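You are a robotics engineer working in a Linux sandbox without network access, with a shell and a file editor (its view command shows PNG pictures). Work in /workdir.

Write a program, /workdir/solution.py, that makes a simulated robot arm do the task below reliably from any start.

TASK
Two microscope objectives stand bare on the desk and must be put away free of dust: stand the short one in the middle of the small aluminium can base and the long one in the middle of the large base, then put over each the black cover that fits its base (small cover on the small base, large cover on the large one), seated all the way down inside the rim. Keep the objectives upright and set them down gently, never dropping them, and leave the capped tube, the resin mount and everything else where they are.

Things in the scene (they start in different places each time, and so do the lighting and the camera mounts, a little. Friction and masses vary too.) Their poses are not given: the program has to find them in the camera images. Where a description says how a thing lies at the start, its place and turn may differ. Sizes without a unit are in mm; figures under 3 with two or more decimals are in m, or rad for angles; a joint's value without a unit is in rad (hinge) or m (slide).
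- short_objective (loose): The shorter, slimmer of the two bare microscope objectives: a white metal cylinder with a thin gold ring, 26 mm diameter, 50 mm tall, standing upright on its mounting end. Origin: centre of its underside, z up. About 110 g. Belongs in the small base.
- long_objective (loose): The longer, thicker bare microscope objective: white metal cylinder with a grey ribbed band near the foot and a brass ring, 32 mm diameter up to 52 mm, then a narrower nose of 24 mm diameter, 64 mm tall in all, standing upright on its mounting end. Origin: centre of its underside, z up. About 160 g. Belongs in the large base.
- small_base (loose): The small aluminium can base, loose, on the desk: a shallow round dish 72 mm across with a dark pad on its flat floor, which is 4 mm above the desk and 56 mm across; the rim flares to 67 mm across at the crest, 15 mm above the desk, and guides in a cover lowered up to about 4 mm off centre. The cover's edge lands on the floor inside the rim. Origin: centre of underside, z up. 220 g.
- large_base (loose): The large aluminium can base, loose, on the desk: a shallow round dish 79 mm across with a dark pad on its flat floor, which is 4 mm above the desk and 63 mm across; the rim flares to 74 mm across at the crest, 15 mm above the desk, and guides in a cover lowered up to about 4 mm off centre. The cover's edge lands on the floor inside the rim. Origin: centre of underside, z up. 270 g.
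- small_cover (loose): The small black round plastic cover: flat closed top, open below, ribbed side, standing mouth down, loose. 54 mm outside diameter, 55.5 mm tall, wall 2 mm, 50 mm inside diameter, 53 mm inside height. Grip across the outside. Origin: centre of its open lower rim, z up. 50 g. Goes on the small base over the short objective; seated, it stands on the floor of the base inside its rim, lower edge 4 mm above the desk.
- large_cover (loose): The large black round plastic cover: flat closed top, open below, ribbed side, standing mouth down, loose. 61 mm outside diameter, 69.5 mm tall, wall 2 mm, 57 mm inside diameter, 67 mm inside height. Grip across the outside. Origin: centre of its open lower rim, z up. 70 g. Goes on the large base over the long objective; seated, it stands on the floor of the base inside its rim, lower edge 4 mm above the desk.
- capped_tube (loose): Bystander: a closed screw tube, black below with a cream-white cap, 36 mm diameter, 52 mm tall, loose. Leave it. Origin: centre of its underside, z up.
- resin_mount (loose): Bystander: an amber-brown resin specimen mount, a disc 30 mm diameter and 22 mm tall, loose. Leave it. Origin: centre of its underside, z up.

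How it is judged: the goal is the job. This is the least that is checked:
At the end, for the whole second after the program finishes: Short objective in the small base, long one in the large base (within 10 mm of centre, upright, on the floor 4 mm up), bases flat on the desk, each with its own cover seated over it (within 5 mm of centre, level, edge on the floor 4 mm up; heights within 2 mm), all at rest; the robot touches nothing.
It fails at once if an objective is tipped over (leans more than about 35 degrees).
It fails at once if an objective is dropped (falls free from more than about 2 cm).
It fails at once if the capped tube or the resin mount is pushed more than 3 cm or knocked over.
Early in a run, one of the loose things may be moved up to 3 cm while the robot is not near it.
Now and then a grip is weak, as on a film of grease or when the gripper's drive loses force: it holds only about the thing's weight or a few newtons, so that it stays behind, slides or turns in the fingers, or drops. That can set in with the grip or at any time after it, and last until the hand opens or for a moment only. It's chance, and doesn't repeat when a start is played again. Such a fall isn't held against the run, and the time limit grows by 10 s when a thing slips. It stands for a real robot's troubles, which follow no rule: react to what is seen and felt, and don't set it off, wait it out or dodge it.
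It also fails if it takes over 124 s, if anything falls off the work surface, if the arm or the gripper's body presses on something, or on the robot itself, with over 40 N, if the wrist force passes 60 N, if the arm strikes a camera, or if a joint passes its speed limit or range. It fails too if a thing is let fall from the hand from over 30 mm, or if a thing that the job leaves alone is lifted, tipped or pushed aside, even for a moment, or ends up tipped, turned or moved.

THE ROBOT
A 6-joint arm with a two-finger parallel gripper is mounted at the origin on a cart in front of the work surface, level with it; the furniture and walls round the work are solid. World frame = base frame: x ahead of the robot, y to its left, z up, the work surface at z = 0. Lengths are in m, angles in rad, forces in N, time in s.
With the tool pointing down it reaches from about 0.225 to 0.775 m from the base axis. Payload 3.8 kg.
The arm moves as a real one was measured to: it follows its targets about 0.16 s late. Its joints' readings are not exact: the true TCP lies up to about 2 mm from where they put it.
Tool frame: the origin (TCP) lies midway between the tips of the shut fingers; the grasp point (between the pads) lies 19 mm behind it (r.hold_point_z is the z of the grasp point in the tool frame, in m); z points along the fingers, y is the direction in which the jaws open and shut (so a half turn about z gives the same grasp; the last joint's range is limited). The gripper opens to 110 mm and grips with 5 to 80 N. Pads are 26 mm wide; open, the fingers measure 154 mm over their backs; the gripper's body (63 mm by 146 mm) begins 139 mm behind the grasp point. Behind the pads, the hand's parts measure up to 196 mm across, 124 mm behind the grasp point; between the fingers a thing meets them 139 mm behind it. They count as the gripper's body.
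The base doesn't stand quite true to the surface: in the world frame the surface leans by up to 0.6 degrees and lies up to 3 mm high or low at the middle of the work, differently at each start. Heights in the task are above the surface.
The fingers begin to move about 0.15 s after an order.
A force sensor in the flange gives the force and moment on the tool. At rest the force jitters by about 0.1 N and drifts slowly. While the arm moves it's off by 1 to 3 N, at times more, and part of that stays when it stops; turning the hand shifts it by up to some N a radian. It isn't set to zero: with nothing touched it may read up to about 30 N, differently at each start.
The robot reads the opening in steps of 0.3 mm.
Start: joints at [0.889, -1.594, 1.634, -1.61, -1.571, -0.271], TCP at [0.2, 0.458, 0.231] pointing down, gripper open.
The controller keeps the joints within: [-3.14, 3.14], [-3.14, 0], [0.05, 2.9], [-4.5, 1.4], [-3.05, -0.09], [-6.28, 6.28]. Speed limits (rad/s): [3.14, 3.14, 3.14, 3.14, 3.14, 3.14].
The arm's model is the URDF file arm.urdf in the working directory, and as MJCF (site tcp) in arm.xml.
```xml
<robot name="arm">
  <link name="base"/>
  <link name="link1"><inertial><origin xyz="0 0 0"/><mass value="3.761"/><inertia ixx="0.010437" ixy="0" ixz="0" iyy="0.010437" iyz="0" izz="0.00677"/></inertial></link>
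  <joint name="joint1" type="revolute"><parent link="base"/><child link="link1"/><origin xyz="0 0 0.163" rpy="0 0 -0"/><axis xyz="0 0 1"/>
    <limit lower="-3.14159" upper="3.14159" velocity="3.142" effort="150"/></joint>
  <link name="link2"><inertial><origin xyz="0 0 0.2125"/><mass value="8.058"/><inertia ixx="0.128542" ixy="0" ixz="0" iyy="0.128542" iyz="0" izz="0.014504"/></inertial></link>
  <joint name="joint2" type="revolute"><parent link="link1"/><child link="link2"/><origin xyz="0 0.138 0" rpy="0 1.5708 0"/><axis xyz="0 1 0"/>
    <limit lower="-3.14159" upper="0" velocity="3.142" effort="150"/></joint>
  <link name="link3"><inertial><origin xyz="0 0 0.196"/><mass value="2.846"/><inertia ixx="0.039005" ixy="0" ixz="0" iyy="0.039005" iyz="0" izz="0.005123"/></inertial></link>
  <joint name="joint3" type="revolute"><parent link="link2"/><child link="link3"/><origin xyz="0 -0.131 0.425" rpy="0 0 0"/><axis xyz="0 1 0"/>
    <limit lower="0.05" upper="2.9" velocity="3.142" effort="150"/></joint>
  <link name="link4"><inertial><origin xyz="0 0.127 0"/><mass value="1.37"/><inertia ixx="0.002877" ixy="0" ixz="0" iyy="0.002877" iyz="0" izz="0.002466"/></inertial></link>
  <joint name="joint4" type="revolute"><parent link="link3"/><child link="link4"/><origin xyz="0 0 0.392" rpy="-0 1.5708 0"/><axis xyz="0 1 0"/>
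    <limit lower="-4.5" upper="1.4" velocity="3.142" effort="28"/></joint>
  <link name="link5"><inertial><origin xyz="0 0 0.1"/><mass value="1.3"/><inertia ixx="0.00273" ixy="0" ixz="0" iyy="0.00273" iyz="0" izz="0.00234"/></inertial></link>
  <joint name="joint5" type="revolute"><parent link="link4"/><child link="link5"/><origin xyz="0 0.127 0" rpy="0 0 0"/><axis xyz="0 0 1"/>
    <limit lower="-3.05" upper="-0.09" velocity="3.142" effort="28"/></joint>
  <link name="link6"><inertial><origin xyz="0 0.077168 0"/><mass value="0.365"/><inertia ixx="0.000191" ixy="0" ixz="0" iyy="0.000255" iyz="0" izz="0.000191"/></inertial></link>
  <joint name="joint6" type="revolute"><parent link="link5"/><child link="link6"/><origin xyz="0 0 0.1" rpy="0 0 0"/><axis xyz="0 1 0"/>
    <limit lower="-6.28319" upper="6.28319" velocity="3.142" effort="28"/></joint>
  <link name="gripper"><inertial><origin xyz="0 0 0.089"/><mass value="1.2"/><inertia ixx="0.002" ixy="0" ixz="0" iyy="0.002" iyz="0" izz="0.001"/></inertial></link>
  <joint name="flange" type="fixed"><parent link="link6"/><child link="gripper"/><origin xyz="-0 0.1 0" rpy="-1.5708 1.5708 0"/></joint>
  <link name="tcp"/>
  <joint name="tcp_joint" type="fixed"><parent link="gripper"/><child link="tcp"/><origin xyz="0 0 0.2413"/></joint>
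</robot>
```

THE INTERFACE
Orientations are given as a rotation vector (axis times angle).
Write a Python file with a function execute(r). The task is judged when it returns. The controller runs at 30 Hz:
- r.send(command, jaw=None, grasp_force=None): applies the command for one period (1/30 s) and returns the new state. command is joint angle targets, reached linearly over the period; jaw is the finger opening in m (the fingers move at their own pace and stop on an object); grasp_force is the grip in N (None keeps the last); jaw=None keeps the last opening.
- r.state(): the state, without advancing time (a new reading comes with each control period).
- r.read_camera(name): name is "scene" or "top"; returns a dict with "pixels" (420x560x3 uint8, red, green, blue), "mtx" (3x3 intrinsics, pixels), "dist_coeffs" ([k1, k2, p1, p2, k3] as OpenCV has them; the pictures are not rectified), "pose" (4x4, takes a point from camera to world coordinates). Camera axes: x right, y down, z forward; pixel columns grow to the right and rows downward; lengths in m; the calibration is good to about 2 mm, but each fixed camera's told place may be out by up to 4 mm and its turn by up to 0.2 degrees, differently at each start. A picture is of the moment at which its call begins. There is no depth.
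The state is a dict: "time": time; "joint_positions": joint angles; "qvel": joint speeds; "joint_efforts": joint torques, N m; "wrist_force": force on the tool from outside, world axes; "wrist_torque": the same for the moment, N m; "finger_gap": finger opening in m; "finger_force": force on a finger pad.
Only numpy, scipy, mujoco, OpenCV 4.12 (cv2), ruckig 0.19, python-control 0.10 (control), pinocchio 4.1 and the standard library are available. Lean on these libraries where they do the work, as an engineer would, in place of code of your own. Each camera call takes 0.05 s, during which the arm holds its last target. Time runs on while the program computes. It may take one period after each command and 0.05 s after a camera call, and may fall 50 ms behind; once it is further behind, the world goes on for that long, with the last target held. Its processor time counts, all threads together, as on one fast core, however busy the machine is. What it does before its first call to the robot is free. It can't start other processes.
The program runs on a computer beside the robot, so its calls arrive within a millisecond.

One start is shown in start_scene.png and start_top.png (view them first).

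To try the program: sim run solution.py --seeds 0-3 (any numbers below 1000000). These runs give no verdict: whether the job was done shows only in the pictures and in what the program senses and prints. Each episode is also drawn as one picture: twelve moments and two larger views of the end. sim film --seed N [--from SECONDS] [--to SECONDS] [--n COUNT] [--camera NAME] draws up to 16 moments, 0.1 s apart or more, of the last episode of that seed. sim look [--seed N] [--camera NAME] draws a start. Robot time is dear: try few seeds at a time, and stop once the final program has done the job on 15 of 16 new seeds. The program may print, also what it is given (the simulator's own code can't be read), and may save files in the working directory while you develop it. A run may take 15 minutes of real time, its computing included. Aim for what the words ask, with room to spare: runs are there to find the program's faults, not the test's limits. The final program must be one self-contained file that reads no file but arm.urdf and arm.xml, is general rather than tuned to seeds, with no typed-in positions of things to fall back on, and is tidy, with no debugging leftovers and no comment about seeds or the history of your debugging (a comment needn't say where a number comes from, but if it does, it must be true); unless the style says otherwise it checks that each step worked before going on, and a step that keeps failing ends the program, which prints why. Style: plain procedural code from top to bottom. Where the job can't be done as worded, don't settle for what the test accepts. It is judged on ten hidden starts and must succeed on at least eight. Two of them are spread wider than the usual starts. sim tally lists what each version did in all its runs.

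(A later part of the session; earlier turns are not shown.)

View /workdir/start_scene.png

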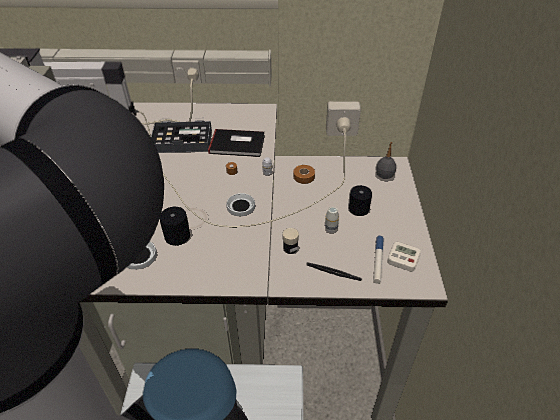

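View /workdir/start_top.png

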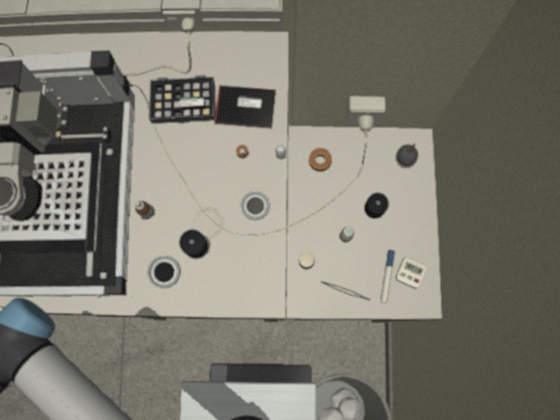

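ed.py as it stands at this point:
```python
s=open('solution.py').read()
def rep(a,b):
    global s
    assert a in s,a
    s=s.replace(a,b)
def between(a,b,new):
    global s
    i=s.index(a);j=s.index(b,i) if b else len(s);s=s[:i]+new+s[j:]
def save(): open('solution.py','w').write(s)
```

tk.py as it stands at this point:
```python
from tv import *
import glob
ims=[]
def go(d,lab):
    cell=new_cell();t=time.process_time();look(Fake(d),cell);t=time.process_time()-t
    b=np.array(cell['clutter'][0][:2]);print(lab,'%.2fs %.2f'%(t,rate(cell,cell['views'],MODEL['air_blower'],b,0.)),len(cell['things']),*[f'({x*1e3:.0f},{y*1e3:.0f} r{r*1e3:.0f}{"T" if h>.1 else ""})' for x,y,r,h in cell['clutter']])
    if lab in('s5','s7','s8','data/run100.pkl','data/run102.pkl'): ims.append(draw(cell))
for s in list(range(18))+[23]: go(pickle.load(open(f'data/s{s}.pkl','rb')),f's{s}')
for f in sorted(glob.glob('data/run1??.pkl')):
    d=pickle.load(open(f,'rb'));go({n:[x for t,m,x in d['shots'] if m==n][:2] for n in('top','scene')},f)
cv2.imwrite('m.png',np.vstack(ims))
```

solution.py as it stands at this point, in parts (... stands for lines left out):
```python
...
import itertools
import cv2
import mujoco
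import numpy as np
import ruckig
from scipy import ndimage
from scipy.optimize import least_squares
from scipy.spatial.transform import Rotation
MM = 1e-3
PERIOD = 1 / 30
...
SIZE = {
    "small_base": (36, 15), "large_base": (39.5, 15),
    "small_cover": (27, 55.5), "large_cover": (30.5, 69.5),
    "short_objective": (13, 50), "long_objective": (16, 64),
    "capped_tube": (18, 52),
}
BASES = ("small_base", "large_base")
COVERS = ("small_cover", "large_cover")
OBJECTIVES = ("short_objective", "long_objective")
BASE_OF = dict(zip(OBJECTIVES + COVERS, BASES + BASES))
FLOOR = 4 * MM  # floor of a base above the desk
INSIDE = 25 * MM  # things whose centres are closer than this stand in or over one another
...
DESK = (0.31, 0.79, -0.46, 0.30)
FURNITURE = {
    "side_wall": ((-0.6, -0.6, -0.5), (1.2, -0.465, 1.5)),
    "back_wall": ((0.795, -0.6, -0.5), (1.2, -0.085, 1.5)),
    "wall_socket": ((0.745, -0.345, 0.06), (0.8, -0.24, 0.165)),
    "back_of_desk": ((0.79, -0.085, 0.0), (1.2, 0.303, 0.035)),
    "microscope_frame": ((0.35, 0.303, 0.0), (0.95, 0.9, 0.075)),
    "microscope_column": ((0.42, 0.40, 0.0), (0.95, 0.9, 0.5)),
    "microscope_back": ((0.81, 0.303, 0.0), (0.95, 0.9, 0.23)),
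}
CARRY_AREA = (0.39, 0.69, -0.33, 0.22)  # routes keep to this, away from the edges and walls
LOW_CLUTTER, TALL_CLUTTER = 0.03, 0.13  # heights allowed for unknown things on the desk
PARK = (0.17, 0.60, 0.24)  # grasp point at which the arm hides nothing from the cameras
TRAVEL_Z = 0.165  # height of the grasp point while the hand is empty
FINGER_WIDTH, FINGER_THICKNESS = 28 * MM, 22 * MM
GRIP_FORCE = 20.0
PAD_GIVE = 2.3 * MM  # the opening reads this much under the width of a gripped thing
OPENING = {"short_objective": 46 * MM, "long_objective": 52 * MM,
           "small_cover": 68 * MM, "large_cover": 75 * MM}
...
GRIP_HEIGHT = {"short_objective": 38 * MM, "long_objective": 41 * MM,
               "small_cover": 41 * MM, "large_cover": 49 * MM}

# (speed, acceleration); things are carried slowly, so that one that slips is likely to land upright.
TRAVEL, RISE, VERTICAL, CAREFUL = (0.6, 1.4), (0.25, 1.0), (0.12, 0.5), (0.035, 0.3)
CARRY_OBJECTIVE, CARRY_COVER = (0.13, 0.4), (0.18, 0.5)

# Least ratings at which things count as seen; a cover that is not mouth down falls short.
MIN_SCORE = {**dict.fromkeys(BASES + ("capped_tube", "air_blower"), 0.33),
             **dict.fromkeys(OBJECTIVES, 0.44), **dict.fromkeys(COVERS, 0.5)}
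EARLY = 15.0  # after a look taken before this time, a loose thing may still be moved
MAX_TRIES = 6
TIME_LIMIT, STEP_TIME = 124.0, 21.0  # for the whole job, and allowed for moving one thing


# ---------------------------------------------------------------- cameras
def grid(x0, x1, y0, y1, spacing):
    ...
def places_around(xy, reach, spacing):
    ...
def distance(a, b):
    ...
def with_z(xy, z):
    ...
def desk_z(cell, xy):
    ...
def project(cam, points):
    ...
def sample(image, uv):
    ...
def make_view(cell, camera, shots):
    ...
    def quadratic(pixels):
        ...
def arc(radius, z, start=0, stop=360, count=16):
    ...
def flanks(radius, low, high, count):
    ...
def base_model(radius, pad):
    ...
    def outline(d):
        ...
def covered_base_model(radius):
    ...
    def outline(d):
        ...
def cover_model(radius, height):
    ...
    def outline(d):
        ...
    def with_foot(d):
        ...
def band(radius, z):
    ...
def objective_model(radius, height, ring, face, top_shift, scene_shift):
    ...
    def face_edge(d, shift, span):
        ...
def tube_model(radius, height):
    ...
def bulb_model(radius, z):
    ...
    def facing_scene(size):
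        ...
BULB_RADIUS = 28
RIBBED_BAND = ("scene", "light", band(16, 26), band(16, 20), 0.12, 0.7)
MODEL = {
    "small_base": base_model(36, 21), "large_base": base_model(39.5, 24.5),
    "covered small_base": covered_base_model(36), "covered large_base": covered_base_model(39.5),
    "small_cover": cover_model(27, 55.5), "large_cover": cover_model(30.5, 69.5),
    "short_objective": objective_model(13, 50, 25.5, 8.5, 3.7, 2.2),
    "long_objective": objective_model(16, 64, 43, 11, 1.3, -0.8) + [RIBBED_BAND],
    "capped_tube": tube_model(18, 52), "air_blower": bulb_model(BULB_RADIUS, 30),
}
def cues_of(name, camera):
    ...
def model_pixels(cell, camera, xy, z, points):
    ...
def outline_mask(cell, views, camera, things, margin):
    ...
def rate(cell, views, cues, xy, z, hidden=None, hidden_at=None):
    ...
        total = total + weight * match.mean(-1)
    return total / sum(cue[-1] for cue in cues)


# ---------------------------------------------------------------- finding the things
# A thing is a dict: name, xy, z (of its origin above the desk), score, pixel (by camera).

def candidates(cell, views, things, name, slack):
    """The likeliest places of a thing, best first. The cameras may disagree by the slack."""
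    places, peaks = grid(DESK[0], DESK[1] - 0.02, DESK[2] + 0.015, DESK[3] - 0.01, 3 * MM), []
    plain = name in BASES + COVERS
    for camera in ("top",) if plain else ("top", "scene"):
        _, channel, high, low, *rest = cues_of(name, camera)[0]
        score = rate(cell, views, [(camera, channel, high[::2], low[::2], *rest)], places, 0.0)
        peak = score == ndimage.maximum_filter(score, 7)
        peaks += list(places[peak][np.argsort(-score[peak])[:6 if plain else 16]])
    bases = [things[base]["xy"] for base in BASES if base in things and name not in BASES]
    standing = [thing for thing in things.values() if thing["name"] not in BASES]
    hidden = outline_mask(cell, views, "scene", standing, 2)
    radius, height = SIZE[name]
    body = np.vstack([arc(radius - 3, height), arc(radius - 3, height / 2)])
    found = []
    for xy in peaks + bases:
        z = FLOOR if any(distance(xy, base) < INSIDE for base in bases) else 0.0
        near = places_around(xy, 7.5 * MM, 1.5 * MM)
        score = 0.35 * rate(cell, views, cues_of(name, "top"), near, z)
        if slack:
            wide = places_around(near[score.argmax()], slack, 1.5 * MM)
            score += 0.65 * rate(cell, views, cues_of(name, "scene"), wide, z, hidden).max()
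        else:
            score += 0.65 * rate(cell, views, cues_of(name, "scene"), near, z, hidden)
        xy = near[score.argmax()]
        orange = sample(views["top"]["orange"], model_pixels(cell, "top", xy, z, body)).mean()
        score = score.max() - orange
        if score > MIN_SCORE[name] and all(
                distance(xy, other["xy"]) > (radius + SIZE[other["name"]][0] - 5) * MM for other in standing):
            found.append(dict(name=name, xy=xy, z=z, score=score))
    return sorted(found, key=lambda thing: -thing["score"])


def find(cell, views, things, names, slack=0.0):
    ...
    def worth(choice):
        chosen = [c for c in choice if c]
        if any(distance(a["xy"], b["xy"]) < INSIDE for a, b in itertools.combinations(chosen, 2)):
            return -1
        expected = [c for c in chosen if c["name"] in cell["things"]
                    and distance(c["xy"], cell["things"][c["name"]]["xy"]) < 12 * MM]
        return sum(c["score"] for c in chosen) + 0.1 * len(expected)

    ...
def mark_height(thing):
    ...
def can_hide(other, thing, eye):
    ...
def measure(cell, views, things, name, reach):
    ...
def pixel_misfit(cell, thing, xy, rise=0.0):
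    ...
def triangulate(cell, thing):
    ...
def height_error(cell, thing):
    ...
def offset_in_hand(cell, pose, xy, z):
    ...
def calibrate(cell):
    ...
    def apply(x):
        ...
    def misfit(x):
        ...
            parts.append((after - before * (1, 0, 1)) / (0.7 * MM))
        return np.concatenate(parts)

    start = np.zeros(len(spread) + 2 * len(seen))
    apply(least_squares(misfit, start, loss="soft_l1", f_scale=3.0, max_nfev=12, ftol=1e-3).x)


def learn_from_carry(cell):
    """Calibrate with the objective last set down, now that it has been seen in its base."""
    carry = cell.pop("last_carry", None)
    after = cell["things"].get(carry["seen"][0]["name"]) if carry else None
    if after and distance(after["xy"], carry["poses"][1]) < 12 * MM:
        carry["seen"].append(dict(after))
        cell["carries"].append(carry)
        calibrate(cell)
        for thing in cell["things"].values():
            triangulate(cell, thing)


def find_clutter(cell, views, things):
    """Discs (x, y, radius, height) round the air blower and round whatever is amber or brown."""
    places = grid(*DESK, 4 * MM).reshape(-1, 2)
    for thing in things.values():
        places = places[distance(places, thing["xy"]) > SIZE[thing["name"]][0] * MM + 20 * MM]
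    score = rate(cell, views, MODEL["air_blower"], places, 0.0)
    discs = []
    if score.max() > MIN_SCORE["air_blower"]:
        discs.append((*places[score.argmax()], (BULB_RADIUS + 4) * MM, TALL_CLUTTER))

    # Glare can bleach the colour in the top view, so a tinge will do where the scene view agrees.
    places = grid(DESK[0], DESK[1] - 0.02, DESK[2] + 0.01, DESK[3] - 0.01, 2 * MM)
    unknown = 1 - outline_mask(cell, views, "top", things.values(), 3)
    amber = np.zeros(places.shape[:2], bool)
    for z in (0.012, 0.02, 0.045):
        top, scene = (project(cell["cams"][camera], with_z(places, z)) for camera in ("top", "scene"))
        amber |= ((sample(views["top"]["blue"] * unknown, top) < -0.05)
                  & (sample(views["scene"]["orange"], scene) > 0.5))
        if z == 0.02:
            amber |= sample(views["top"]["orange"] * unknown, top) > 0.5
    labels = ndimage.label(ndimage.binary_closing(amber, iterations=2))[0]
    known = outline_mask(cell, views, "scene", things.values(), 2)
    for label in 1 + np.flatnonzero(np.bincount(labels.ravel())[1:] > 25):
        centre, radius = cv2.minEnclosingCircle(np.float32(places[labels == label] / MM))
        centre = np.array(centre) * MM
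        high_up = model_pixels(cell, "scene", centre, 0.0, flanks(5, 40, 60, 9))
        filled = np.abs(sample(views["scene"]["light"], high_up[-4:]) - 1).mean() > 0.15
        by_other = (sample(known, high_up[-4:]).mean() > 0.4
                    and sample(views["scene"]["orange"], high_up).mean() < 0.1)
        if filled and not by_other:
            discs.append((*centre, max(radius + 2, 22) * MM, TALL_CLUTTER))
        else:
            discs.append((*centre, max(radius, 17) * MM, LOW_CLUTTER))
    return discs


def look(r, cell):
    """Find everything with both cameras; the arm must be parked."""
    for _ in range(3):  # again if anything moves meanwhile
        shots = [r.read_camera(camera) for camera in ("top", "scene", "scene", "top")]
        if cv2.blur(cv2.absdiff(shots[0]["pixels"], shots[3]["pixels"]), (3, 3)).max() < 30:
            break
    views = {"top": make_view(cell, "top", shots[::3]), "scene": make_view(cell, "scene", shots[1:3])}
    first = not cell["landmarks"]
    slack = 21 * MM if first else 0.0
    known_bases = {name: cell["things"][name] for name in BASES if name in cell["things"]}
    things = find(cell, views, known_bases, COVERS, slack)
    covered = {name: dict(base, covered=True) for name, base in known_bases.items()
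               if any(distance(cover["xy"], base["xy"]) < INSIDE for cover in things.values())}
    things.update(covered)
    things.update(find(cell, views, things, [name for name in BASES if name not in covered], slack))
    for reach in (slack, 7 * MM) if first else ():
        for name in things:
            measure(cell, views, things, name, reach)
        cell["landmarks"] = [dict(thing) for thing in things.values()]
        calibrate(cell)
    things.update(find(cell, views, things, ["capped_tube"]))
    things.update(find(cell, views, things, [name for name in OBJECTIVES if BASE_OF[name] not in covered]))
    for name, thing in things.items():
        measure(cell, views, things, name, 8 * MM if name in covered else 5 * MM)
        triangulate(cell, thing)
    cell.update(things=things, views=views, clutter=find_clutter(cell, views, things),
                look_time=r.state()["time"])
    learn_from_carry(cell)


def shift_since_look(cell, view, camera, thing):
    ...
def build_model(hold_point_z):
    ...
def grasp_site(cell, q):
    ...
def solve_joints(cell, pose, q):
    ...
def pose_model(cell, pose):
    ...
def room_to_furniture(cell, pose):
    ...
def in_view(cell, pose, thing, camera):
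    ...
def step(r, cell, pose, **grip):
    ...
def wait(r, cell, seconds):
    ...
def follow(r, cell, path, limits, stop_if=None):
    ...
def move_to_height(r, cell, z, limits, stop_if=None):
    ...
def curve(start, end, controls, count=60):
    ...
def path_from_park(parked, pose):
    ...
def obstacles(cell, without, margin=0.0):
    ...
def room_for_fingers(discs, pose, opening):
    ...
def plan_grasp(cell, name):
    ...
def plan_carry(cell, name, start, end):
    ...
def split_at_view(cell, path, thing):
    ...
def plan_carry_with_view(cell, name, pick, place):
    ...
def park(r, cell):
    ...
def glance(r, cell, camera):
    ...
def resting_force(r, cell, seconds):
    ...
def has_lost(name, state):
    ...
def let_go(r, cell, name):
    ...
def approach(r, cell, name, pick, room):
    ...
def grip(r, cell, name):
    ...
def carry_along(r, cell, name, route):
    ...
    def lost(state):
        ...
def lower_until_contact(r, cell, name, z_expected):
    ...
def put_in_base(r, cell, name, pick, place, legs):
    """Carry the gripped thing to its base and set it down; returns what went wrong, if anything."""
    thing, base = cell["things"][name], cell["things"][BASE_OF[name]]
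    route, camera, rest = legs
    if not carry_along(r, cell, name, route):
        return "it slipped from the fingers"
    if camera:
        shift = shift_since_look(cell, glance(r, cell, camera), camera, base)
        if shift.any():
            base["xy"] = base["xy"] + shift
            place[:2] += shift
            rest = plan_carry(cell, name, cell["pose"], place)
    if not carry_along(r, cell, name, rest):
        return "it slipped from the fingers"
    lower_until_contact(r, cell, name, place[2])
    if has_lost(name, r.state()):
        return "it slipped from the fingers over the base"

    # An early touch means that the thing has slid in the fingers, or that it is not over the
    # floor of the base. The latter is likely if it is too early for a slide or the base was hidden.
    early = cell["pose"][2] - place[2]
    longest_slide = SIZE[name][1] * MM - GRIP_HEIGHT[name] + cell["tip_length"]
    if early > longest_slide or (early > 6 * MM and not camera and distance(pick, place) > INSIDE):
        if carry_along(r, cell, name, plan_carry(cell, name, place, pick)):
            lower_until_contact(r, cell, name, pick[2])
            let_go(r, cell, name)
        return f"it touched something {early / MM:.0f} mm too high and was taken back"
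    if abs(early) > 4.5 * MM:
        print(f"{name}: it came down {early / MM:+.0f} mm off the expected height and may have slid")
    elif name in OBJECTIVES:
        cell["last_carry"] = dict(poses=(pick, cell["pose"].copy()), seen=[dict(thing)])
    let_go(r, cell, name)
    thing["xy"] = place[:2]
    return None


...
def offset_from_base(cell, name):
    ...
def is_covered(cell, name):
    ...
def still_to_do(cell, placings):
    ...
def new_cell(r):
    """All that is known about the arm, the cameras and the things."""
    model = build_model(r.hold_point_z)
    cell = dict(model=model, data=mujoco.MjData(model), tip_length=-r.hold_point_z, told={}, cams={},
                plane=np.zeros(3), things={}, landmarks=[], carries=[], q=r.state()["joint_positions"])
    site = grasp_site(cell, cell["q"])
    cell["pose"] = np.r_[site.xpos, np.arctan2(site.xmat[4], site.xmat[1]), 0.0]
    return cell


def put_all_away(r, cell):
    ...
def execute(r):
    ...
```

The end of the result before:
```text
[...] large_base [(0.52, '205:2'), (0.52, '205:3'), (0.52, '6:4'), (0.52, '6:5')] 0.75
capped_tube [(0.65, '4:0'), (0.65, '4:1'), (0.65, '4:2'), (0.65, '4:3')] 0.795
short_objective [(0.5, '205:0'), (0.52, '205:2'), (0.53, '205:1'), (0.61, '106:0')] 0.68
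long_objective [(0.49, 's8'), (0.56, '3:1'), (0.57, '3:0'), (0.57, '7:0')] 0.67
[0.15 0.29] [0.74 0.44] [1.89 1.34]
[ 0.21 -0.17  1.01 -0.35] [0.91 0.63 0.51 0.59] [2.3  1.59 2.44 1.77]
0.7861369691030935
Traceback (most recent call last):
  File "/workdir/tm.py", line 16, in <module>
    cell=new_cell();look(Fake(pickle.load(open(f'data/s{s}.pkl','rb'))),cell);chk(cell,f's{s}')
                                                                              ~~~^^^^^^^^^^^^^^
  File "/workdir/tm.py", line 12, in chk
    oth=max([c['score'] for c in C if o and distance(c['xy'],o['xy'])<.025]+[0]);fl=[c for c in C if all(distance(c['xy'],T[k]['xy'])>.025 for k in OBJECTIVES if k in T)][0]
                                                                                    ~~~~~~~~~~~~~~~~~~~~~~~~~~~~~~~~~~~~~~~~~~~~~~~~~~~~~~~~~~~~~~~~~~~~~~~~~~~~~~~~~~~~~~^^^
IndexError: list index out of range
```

```bash
cd /workdir; python3 - <<'E'
from ed import *
between('        high_up = model_pixels','        if filled and not','''        high_up = model_pixels(cell, "scene", centre, 0.0, flanks(5, 48, 64, 9))
        brown = sample(views["scene"]["orange"], high_up) > 0.5
        filled = (brown | (np.abs(sample(views["scene"]["light"], high_up) - 1) > 0.12)).mean() > 0.3
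        by_other = sample(known, high_up).mean() > 0.3 and brown.mean() < 0.1
''')
rep('''def candidates(cell''','''def is_expected(cell, name, xy):
    """Whether xy is where the thing was last seen or put; any place is, before it has been seen."""
    return distance(xy, cell["expected"].get(name, xy)) < 12 * MM


def candidates(cell''')
rep('''        score = score.max() - orange
''','''        score = score.max() - orange + 0.08 * is_expected(cell, name, xy)
''')
rep('''        expected = [c for c in chosen if c["name"] in cell["things"]
                    and distance(c["xy"], cell["things"][c["name"]]["xy"]) < 12 * MM]
        return sum(c["score"] for c in chosen) + 0.1 * len(expected)
''','''        return sum(c["score"] for c in chosen)
''')
rep('''    learn_from_carry(cell)


def shift''','''    learn_from_carry(cell)
    cell["expected"].update({name: thing["xy"] for name, thing in things.items()})


def shift''')
rep('    thing["xy"] = place[:2]\n','    cell["expected"][name] = place[:2]\n')
rep('''plane=np.zeros(3), things={}, landmarks=[], carries=[], q=r.state()["joint_positions"])''','''plane=np.zeros(3), things={}, expected={}, landmarks=[], carries=[],
                q=r.state()["joint_positions"])''')
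rep('dict.fromkeys(BASES + ("capped_tube", "air_blower"), 0.33)','dict.fromkeys(BASES + ("capped_tube", "air_blower"), 0.35)')
rep('dict.fromkeys(COVERS, 0.5)','dict.fromkeys(COVERS, 0.54)')
save()
E
python3 tall.py; python3 tk.py | grep -o T | wc -l; python3 tk.py | grep 'T.*T.*T';python3 -m pyflakes solution.py
```

```text
small_cover [(0.7, '5:1'), (0.75, '100:3'), (0.76, '6:5'), (0.77, '105:4')] 0.89
large_cover [(0.71, '7:1'), (0.74, '100:4'), (0.77, '7:4'), (0.77, 's10')] 0.89
small_base [(0.56, '205:1'), (0.56, '205:2'), (0.57, '4:1'), (0.61, '1:1')] 0.78
large_base [(0.6, '205:2'), (0.6, '205:3'), (0.6, '6:4'), (0.6, '6:5')] 0.81
capped_tube [(0.73, '4:0'), (0.73, '4:1'), (0.73, '4:2'), (0.73, '4:3')] 0.875
short_objective [(0.53, '205:1'), (0.58, '205:0'), (0.6, '205:2'), (0.62, '106:1')] 0.75
long_objective [(0.57, 's8'), (0.58, '4:2'), (0.62, '106:1'), (0.63, '205:2')] 0.73
[0.15 0.29] [0.74 0.44] [1.89 1.34]
[ 0.21 -0.17  1.01 -0.35] [0.91 0.63 0.51 0.59] [2.3  1.59 2.44 1.77]
0.7682145168969076
78
s0 0.99s 0.74 7 (706,-392 r32T) (394,-405 r22T) (420,-73 r19) (560,268 r22T) (697,-170 r39T)
s1 1.06s 0.75 7 (706,-384 r32T) (563,268 r24T) (630,-401 r24) (694,-165 r39T)
s4 1.03s 0.80 7 (702,-388 r32T) (561,269 r26T) (644,-84 r24T) (693,-168 r39T)
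s5 1.02s 0.74 7 (706,-388 r32T) (566,265 r27T) (579,5 r21) (695,-169 r39T)
s6 1.03s 0.75 7 (710,-388 r32T) (567,268 r25T) (638,70 r23) (700,-168 r39T)
s7 1.00s 0.64 7 (710,-388 r32T) (460,-279 r21) (564,270 r25T) (698,-167 r39T)
s8 1.01s 0.77 7 (706,-388 r32T) (564,266 r26T) (623,-127 r22) (697,-166 r41T)
s9 1.00s 0.76 7 (710,-388 r32T) (556,-310 r23) (567,268 r25T) (697,-166 r40T)
s11 1.01s 0.77 7 (698,-388 r32T) (510,-271 r21) (557,264 r24T) (688,-169 r40T)
s12 1.03s 0.85 7 (706,-388 r32T) (564,268 r22T) (623,-49 r22) (698,-169 r39T)
s13 1.04s 0.70 7 (706,-388 r32T) (567,266 r24T) (698,-168 r38T) (700,126 r24)
s14 1.01s 0.72 7 (706,-384 r32T) (425,47 r20) (562,270 r24T) (696,-163 r40T)
s15 1.01s 0.80 7 (706,-388 r32T) (564,267 r27T) (616,94 r23) (693,-167 r40T)
s16 1.05s 0.76 7 (710,-388 r32T) (437,-5 r20) (565,266 r25T) (697,-168 r40T)
s17 1.05s 0.74 7 (706,-388 r32T) (393,-400 r22T) (563,270 r23T) (572,37 r20) (694,-167 r37)
s23 1.01s 0.72 7 (706,-392 r32T) (567,265 r25T) (575,-14 r21) (698,-171 r40T)
data/run100.pkl 0.98s 0.75 7 (706,-392 r32T) (440,206 r21) (565,263 r24T) (695,-173 r39T)
data/run101.pkl 1.02s 0.80 7 (706,-384 r32T) (563,266 r24T) (696,-166 r39T) (708,129 r24)
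data/run103.pkl 1.03s 0.82 7 (702,-388 r32T) (510,-253 r20) (561,266 r24T) (694,-168 r39T)
data/run104.pkl 0.98s 0.79 7 (702,-388 r32T) (392,-402 r22T) (472,-254 r21) (561,265 r25T) (691,-168 r39T)
data/run105.pkl 1.06s 0.78 7 (710,-388 r32T) (450,-10 r19) (566,272 r22T) (701,-166 r39T)
```

```bash
cd /workdir; python3 - <<'E'
from ed import *
between('    amber = np.zeros(places','    return discs','''
    def amber_at(z):
        top, scene = (project(cell["cams"][camera], with_z(places, z)) for camera in ("top", "scene"))
        return ((sample(views["top"]["blue"] * unknown, top) < -0.05)
                & (sample(views["scene"]["orange"], scene) > 0.5))

    from_above = sample(views["top"]["orange"] * unknown, project(cell["cams"]["top"], with_z(places, 0.02)))
    high = amber_at(0.052)
    amber = (from_above > 0.5) | amber_at(0.012) | amber_at(0.02) | amber_at(0.04)
    labels = ndimage.label(ndimage.binary_closing(amber, iterations=2))[0]
    for label in 1 + np.flatnonzero(np.bincount(labels.ravel())[1:] > 25):
        blob = labels == label
        centre, radius = cv2.minEnclosingCircle(np.float32(places[blob] / MM))
        centre = np.array(centre) * MM
        print('%.2f'%high[blob].mean(),centre.round(1))
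        if high[blob].mean() > 0.1:
            discs.append((*centre, max(radius + 2, 22) * MM, TALL_CLUTTER))
        else:
            discs.append((*centre, max(radius, 17) * MM, LOW_CLUTTER))
''')
save()
E
python3 tall.py | grep '^[01]\...' > o.txt; for p in '0.6 0.3' '0.7 -0.2'; do grep -E "\[ ?${p% *} +${p#* }" o.txt | sort | sed -n '1,3p;$p'; done; grep -vE '0.6 +0.3|0.7 +-0.2' o.txt | sort | uniq -c| tail -12;  grep -cE '0.6 +0.3' o.txt; grep -cE '0.7 +-0.2' o.txt
```

```text
0.19 [0.6 0.3]
0.21 [0.6 0.3]
0.22 [0.6 0.3]
0.54 [0.6 0.3]
0.15 [ 0.7 -0.2]
0.16 [ 0.7 -0.2]
0.16 [ 0.7 -0.2]
0.18 [ 0.7 -0.2]
      6 0.07 [0.4 0.1]
      2 0.08 [0.4 0. ]
      1 0.09 [ 0.4 -0. ]
      1 0.11 [0.4 0.2]
      3 0.12 [0.4 0.2]
      1 0.13 [0.4 0.2]
      1 0.23 [ 0.7 -0.4]
      1 0.24 [ 0.7 -0.4]
      3 0.27 [ 0.7 -0.4]
      1 0.29 [ 0.7 -0.4]
      1 0.35 [ 0.7 -0.4]
      1 0.7878211304329903
116
116
```

```bash
cd /workdir; python3 - <<'E'
from ed import *
between("        print('%.2f'","            discs.append((*centre, max(radius + 2",'''        above = model_pixels(cell, "scene", centre, 0.0, flanks(5, 57, 60, 2))
        stands_out = (np.abs(sample(views["scene"]["light"], above) - 1).mean() > 0.15
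                      and sample(known, above).mean() < 0.4)
        if stands_out or high[blob].mean() > 0.2:
''')
rep('''    for label in 1 + np''','''    known = outline_mask(cell, views, "scene", things.values(), 2)
    for label in 1 + np''')
save()
E
python3 tall.py; python3 tk.py | grep -o T | wc -l; python3 -m pyflakes solution.py; awk 'length>115' solution.py; python3 stress.py | tail -2;  sim run solution.py --seeds 300-307 | sed 's/(forces smoothed.*limit)//' | tee final2.txt
```

```text
small_cover [(0.7, '5:1'), (0.75, '100:3'), (0.76, '6:5'), (0.77, '105:4')] 0.89
large_cover [(0.71, '7:1'), (0.74, '100:4'), (0.77, '7:4'), (0.77, 's10')] 0.89
small_base [(0.56, '205:1'), (0.56, '205:2'), (0.57, '4:1'), (0.61, '1:1')] 0.78
large_base [(0.6, '205:2'), (0.6, '205:3'), (0.6, '6:4'), (0.6, '6:5')] 0.81
capped_tube [(0.73, '4:0'), (0.73, '4:1'), (0.73, '4:2'), (0.73, '4:3')] 0.875
short_objective [(0.53, '205:1'), (0.58, '205:0'), (0.6, '205:2'), (0.62, '106:1')] 0.75
long_objective [(0.57, 's8'), (0.58, '4:2'), (0.62, '106:1'), (0.63, '205:2')] 0.73
[0.15 0.29] [0.74 0.44] [1.89 1.34]
[ 0.21 -0.17  1.01 -0.35] [0.91 0.63 0.51 0.59] [2.3  1.59 2.44 1.77]
0.7933414063505164
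62
53 short_objective [ 0.5   0.28  0.04  3.14 -0.28] [ 0.53 -0.39  0.04  5.59 -0.28] room -8 path 8 at [ 0.5   0.28  0.04  3.14 -0.28] scene
speed [2.01 1.38 1.84 1.02 0.7  2.21] min [-1.01 -2.1   0.89 -2.48 -1.85 -4.72] max [ 1.08 -0.83  2.47 -1.56 -1.29  3.87] t [39.57 44.22 53.73]
seed 300: ran (70.44 s, 3.64 s of it while the program computed)
  peaks : {'wrist_N': 9.14, 'joint_speed': 0.61}
  printed:
    short_objective: 0.8 mm from the middle of its base
    long_objective: 0.6 mm from the middle of its base
    small_cover: 1.5 mm from the middle of its base
    large_cover: the grip is weak (7.6 N)
    large_cover: 1.4 mm from the middle of its base
    Both objectives are in their bases and covered.
seed 301: ran (71.53 s, 3.76 s of it while the program computed)
  peaks : {'wrist_N': 7.85, 'joint_speed': 0.61}
  printed:
    short_objective: 0.1 mm from the middle of its base
    long_objective: 3.0 mm from the middle of its base
    small_cover: it came down -5 mm off the expected height and may have slid
    small_cover: 1.6 mm from the middle of its base
    large_cover: 1.0 mm from the middle of its base
    Both objectives are in their bases and covered.
seed 302: ran (74.45 s, 4.08 s of it while the program computed)
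  peaks : {'wrist_N': 10.5, 'joint_speed': 0.62}
  printed:
    short_objective: 3.2 mm from the middle of its base
    long_objective: 1.4 mm from the middle of its base
    small_cover: 1.3 mm from the middle of its base
    large_cover: 2.6 mm from the middle of its base
    Both objectives are in their bases and covered.
seed 303: ran (74.56 s, 4.72 s of it while the program computed)
  peaks : {'wrist_N': 11.72, 'joint_speed': 0.6}
  printed:
    short_objective: the large_cover is no longer where it was seen
    short_objective: 3.8 mm from the middle of its base
    long_objective: 0.7 mm from the middle of its base
    small_cover: 1.7 mm from the middle of its base
    large_cover: 0.8 mm from the middle of its base
    Both objectives are in their bases and covered.
seed 304: ran (75.53 s, 4.1 s of it while the program computed)
  peaks : {'wrist_N': 8.88, 'joint_speed': 0.62}
  printed:
    short_objective: 3.2 mm from the middle of its base
    long_objective: 3.4 mm from the middle of its base
    small_cover: 0.6 mm from the middle of its base
    large_cover: 0.8 mm from the middle of its base
    Both objectives are in their bases and covered.
seed 305: ran (83.56 s, 4.67 s of it while the program computed)
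  peaks : {'wrist_N': 9.35, 'joint_speed': 0.62}
  printed:
    short_objective: 6.6 mm from the middle of its base
    short_objective: 0.5 mm from the middle of its base
    long_objective: 1.2 mm from the middle of its base
    small_cover: 0.7 mm from the middle of its base
    large_cover: 0.6 mm from the middle of its base
    Both objectives are in their bases and covered.
seed 306: ran (97.79 s, 5.94 s of it while the program computed)
  peaks : {'wrist_N': 9.48, 'joint_speed': 0.61}
  printed:
    short_objective: 5.4 mm from the middle of its base
    short_objective: 0.7 mm from the middle of its base
    long_objective: it slipped from the fingers
    long_objective: 1.5 mm from the middle of its base
    small_cover: the grip is weak (2.5 N)
    small_cover: 0.4 mm from the middle of its base
    large_cover: 0.8 mm from the middle of its base
    Both objectives are in their bases and covered.
seed 307: ran (92.07 s, 5.62 s of it while the program computed)
  peaks : {'wrist_N': 10.72, 'joint_speed': 0.61}
  printed:
    short_objective: the short_objective is no longer where it was seen
    short_objective: the grip is weak (6.0 N)
    short_objective: 2.1 mm from the middle of its base
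    long_objective: 5.0 mm from the middle of its base
    long_objective: 0.7 mm from the middle of its base
    small_cover: 1.5 mm from the middle of its base
    large_cover: 1.6 mm from the middle of its base
    Both objectives are in their bases and covered.
seed 300 drawn, picture: /workdir/pics/film_87_300.png
seed 301 drawn, picture: /workdir/pics/film_87_301.png
seed 302 drawn, picture: /workdir/pics/film_87_302.png
seed 303 drawn, picture: /workdir/pics/film_87_303.png
seed 304 drawn, picture: /workdir/pics/film_87_304.png
seed 305 drawn, picture: /workdir/pics/film_87_305.png
seed 306 drawn, picture: /workdir/pics/film_87_306.png
seed 307 drawn, picture: /workdir/pics/film_87_307.png
8 run
```

```bash
cd /workdir; sim run solution.py --seeds 308-315 | sed 's/(forces smoothed.*limit)//' | tee final3.txt | grep -v -e drawn -e printed:
cat > ends.py <<'E'
import cv2,numpy as np,subprocess,re,glob
T=[];D=[]
for s in range(300,316):
    f=sorted(glob.glob(f'pics/film_*_{s}.png'))[-1];im=cv2.imread(f)
    T.append(cv2.putText(cv2.resize(im[675+150:675+330,600+130:600+490],None,fx=1.35,fy=1.35),str(s),(4,18),0,.6,(0,0,255),2))
    o=subprocess.run(f'sim film --seed {s} --n 2 --camera top',shell=True,capture_output=True,text=True).stdout
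    im=cv2.imread(re.search(r'/workdir\S+png',o).group());a,b=im[:,:600].mean(2),im[:,600:].mean(2)
    D.append(cv2.putText(cv2.resize(np.dstack([b,b,a]).astype(np.uint8)[120:345,120:490],None,fx=1.3,fy=1.3),str(s),(4,18),0,.6,(0,255,255),2))
for n,L in(('m.png',T),('m2.png',D)): cv2.imwrite(n,np.vstack([np.hstack(L[i:i+4]) for i in range(0,16,4)]))
E
python3 ends.py
```

View /workdir/m.png

View /workdir/m2.png

```text
seed 308: ran (71.17 s, 3.83 s of it while the program computed)
  peaks : {'wrist_N': 11.77, 'joint_speed': 0.62}
    short_objective: the grip is weak (7.8 N)
    short_objective: 2.0 mm from the middle of its base
    long_objective: 0.6 mm from the middle of its base
    small_cover: 0.7 mm from the middle of its base
    large_cover: 0.2 mm from the middle of its base
    Both objectives are in their bases and covered.
seed 309: ran (71.5 s, 3.8 s of it while the program computed)
  peaks : {'wrist_N': 10.2, 'joint_speed': 0.59}
    short_objective: 3.0 mm from the middle of its base
    long_objective: 4.3 mm from the middle of its base
    small_cover: 2.7 mm from the middle of its base
    large_cover: 1.8 mm from the middle of its base
    Both objectives are in their bases and covered.
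seed 310: ran (73.91 s, 4.47 s of it while the program computed)
  peaks : {'wrist_N': 10.38, 'joint_speed': 0.61}
    short_objective: the short_objective is no longer where it was seen
    short_objective: 0.9 mm from the middle of its base
    long_objective: 2.7 mm from the middle of its base
    small_cover: 0.5 mm from the middle of its base
    large_cover: it came down +5 mm off the expected height and may have slid
    large_cover: 0.3 mm from the middle of its base
    Both objectives are in their bases and covered.
seed 311: ran (96.22 s, 5.75 s of it while the program computed)
  peaks : {'wrist_N': 10.59, 'joint_speed': 0.6}
    short_objective: 7.5 mm from the middle of its base
    short_objective: 2.3 mm from the middle of its base
    long_objective: it slipped from the fingers
    long_objective: 2.5 mm from the middle of its base
    small_cover: 0.3 mm from the middle of its base
    large_cover: 0.6 mm from the middle of its base
    Both objectives are in their bases and covered.
seed 312: ran (80.08 s, 4.68 s of it while the program computed)
  peaks : {'wrist_N': 10.26, 'joint_speed': 0.62}
    short_objective: the short_objective is no longer where it was seen
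    short_objective: 2.8 mm from the middle of its base
    long_objective: 2.0 mm from the middle of its base
    small_cover: 2.2 mm from the middle of its base
    large_cover: 1.4 mm from the middle of its base
    Both objectives are in their bases and covered.
seed 313: ran (66.78 s, 3.91 s of it while the program computed)
  peaks : {'wrist_N': 9.51, 'joint_speed': 0.63}
    short_objective: 3.3 mm from the middle of its base
    long_objective: 1.6 mm from the middle of its base
    small_cover: 0.9 mm from the middle of its base
    large_cover: 1.0 mm from the middle of its base
    Both objectives are in their bases and covered.
seed 314: ran (86.73 s, 4.23 s of it while the program computed)
  peaks : {'wrist_N': 13.07, 'joint_speed': 0.62}
    short_objective: 0.6 mm from the middle of its base
    long_objective: 0.8 mm from the middle of its base
    small_cover: 1.3 mm from the middle of its base
    large_cover: 0.7 mm from the middle of its base
    large_cover: 0.8 mm from the middle of its base
    Both objectives are in their bases and covered.
seed 315: ran (70.71 s, 3.81 s of it while the program computed)
  peaks : {'wrist_N': 10.31, 'joint_speed': 0.59}
    short_objective: 1.9 mm from the middle of its base
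    long_objective: 2.0 mm from the middle of its base
    small_cover: 1.6 mm from the middle of its base
    large_cover: 1.9 mm from the middle of its base
    Both objectives are in their bases and covered.
8 run
```

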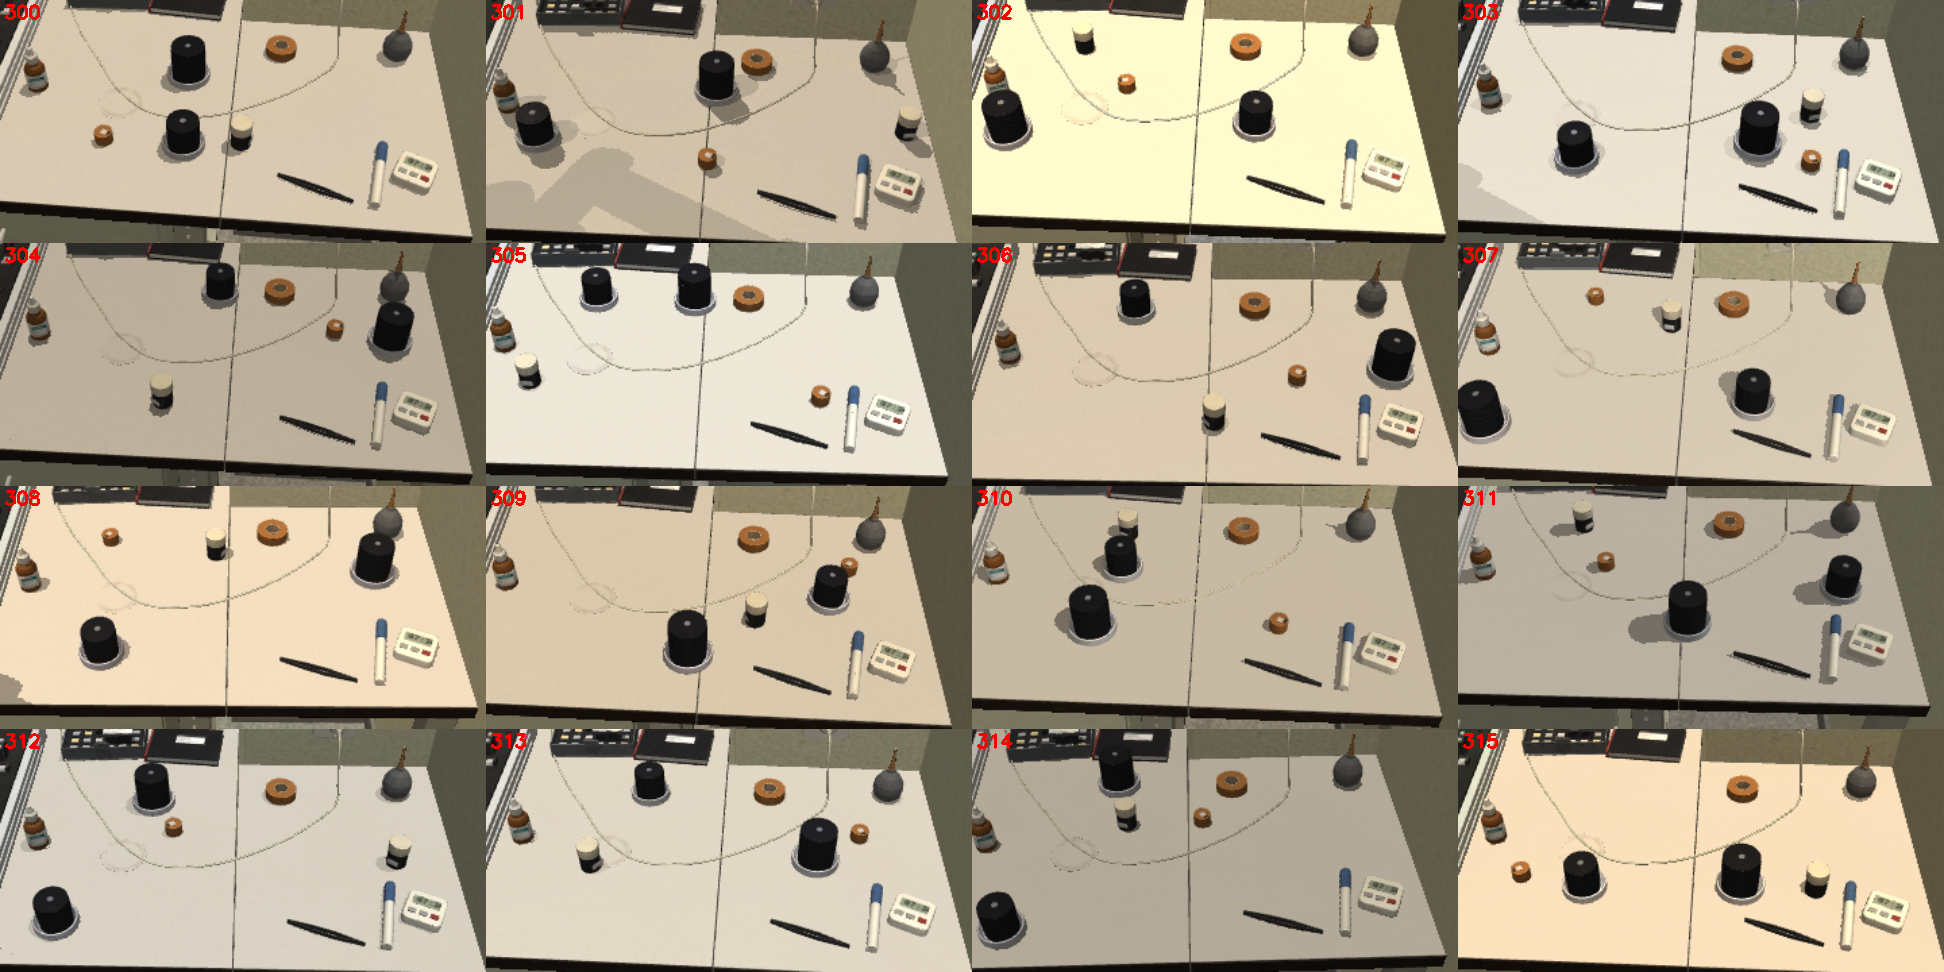

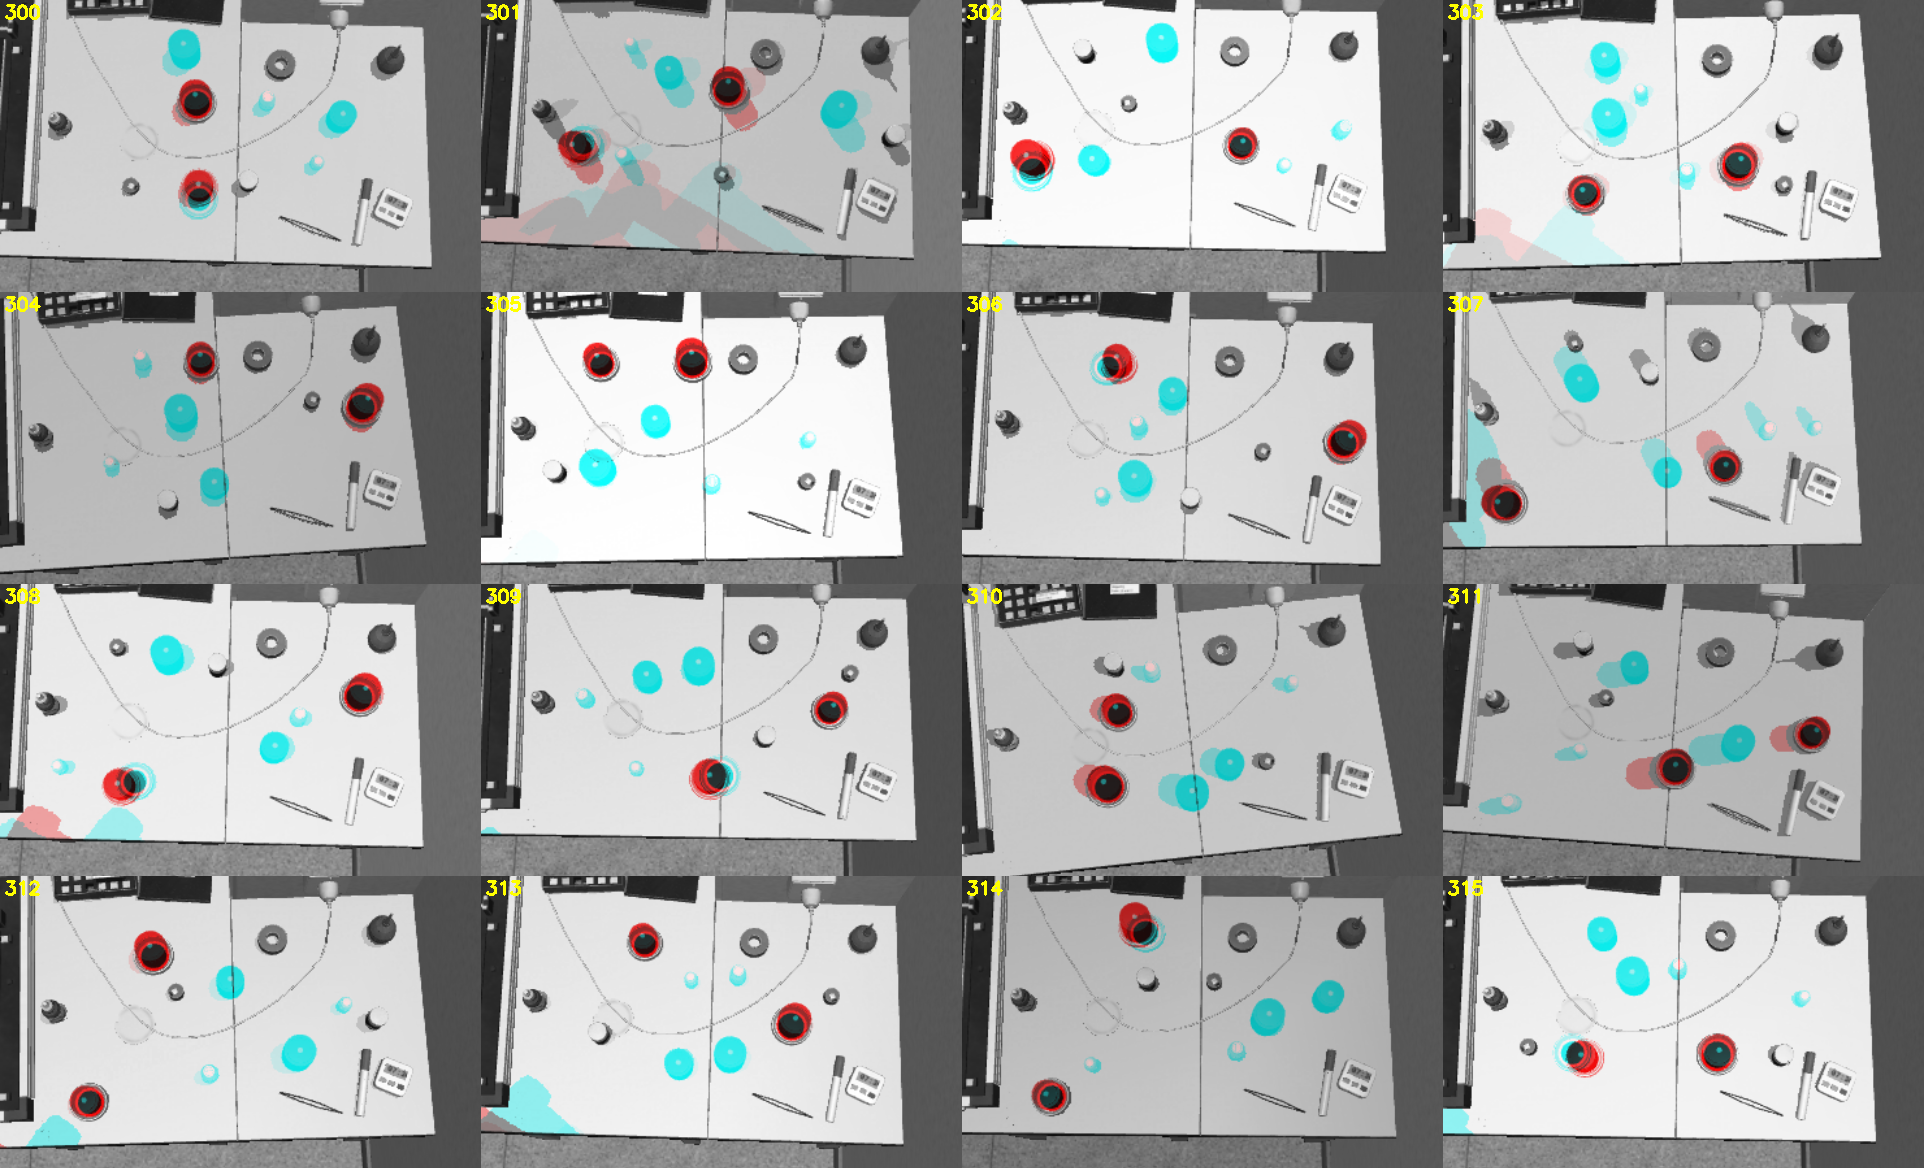

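```bash
cd /workdir && sim tally | tail -40; python -m py_compile solution.py && wc -l solution.py
```

```text
versions 1-2: 2 runs
version 3, probe2.py: 24 runs, on seeds 0-23; peak wrist force 2 N, highest fall 0 mm, largest shift of a thing to be left alone 0 mm
version 4, probe2.py: 18 runs, on seeds 0-17; peak wrist force 2 N, highest fall 0 mm, largest shift of a thing to be left alone 0 mm
version 5, dev.py: 1 runs, on seeds 1; peak wrist force 6 N, highest fall 0 mm, largest shift of a thing to be left alone 0 mm
version 6, dev.py: 2 runs, on seeds 0-1; peak wrist force 11 N, highest fall 0 mm, largest shift of a thing to be left alone 0 mm
version 7, dev.py: 6 runs, on seeds 2-7; peak wrist force 12 N, highest fall 0 mm, largest shift of a thing to be left alone 0 mm
version 8, dev.py: 8 runs, on seeds 100-107; peak wrist force 13 N, highest fall 0 mm, largest shift of a thing to be left alone 0 mm
version 9, dev2.py: 2 runs, on seeds 100-101; peak wrist force 8 N, highest fall 24 mm, largest shift of a thing to be left alone 0 mm
version 10, dev2.py: 3 runs, on seeds 100-102; peak wrist force 39 N, highest fall 83 mm, largest shift of a thing to be left alone 0 mm
version 11, dev2.py: 3 runs, on seeds 100-102; peak wrist force 11 N, highest fall 81 mm, largest shift of a thing to be left alone 0 mm
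version 12, solution.py: 8 runs, on seeds 200-207; peak wrist force 13 N, highest fall 0 mm, largest shift of a thing to be left alone 0 mm
version 13, dev.py: 2 runs, on seeds 202,205; peak wrist force 9 N, highest fall 0 mm, largest shift of a thing to be left alone 0 mm
version 14, solution.py as it stands: 16 runs, on seeds 300-315; peak wrist force 13 N, highest fall 0 mm, largest shift of a thing to be left alone 0 mm
1022 solution.py
```

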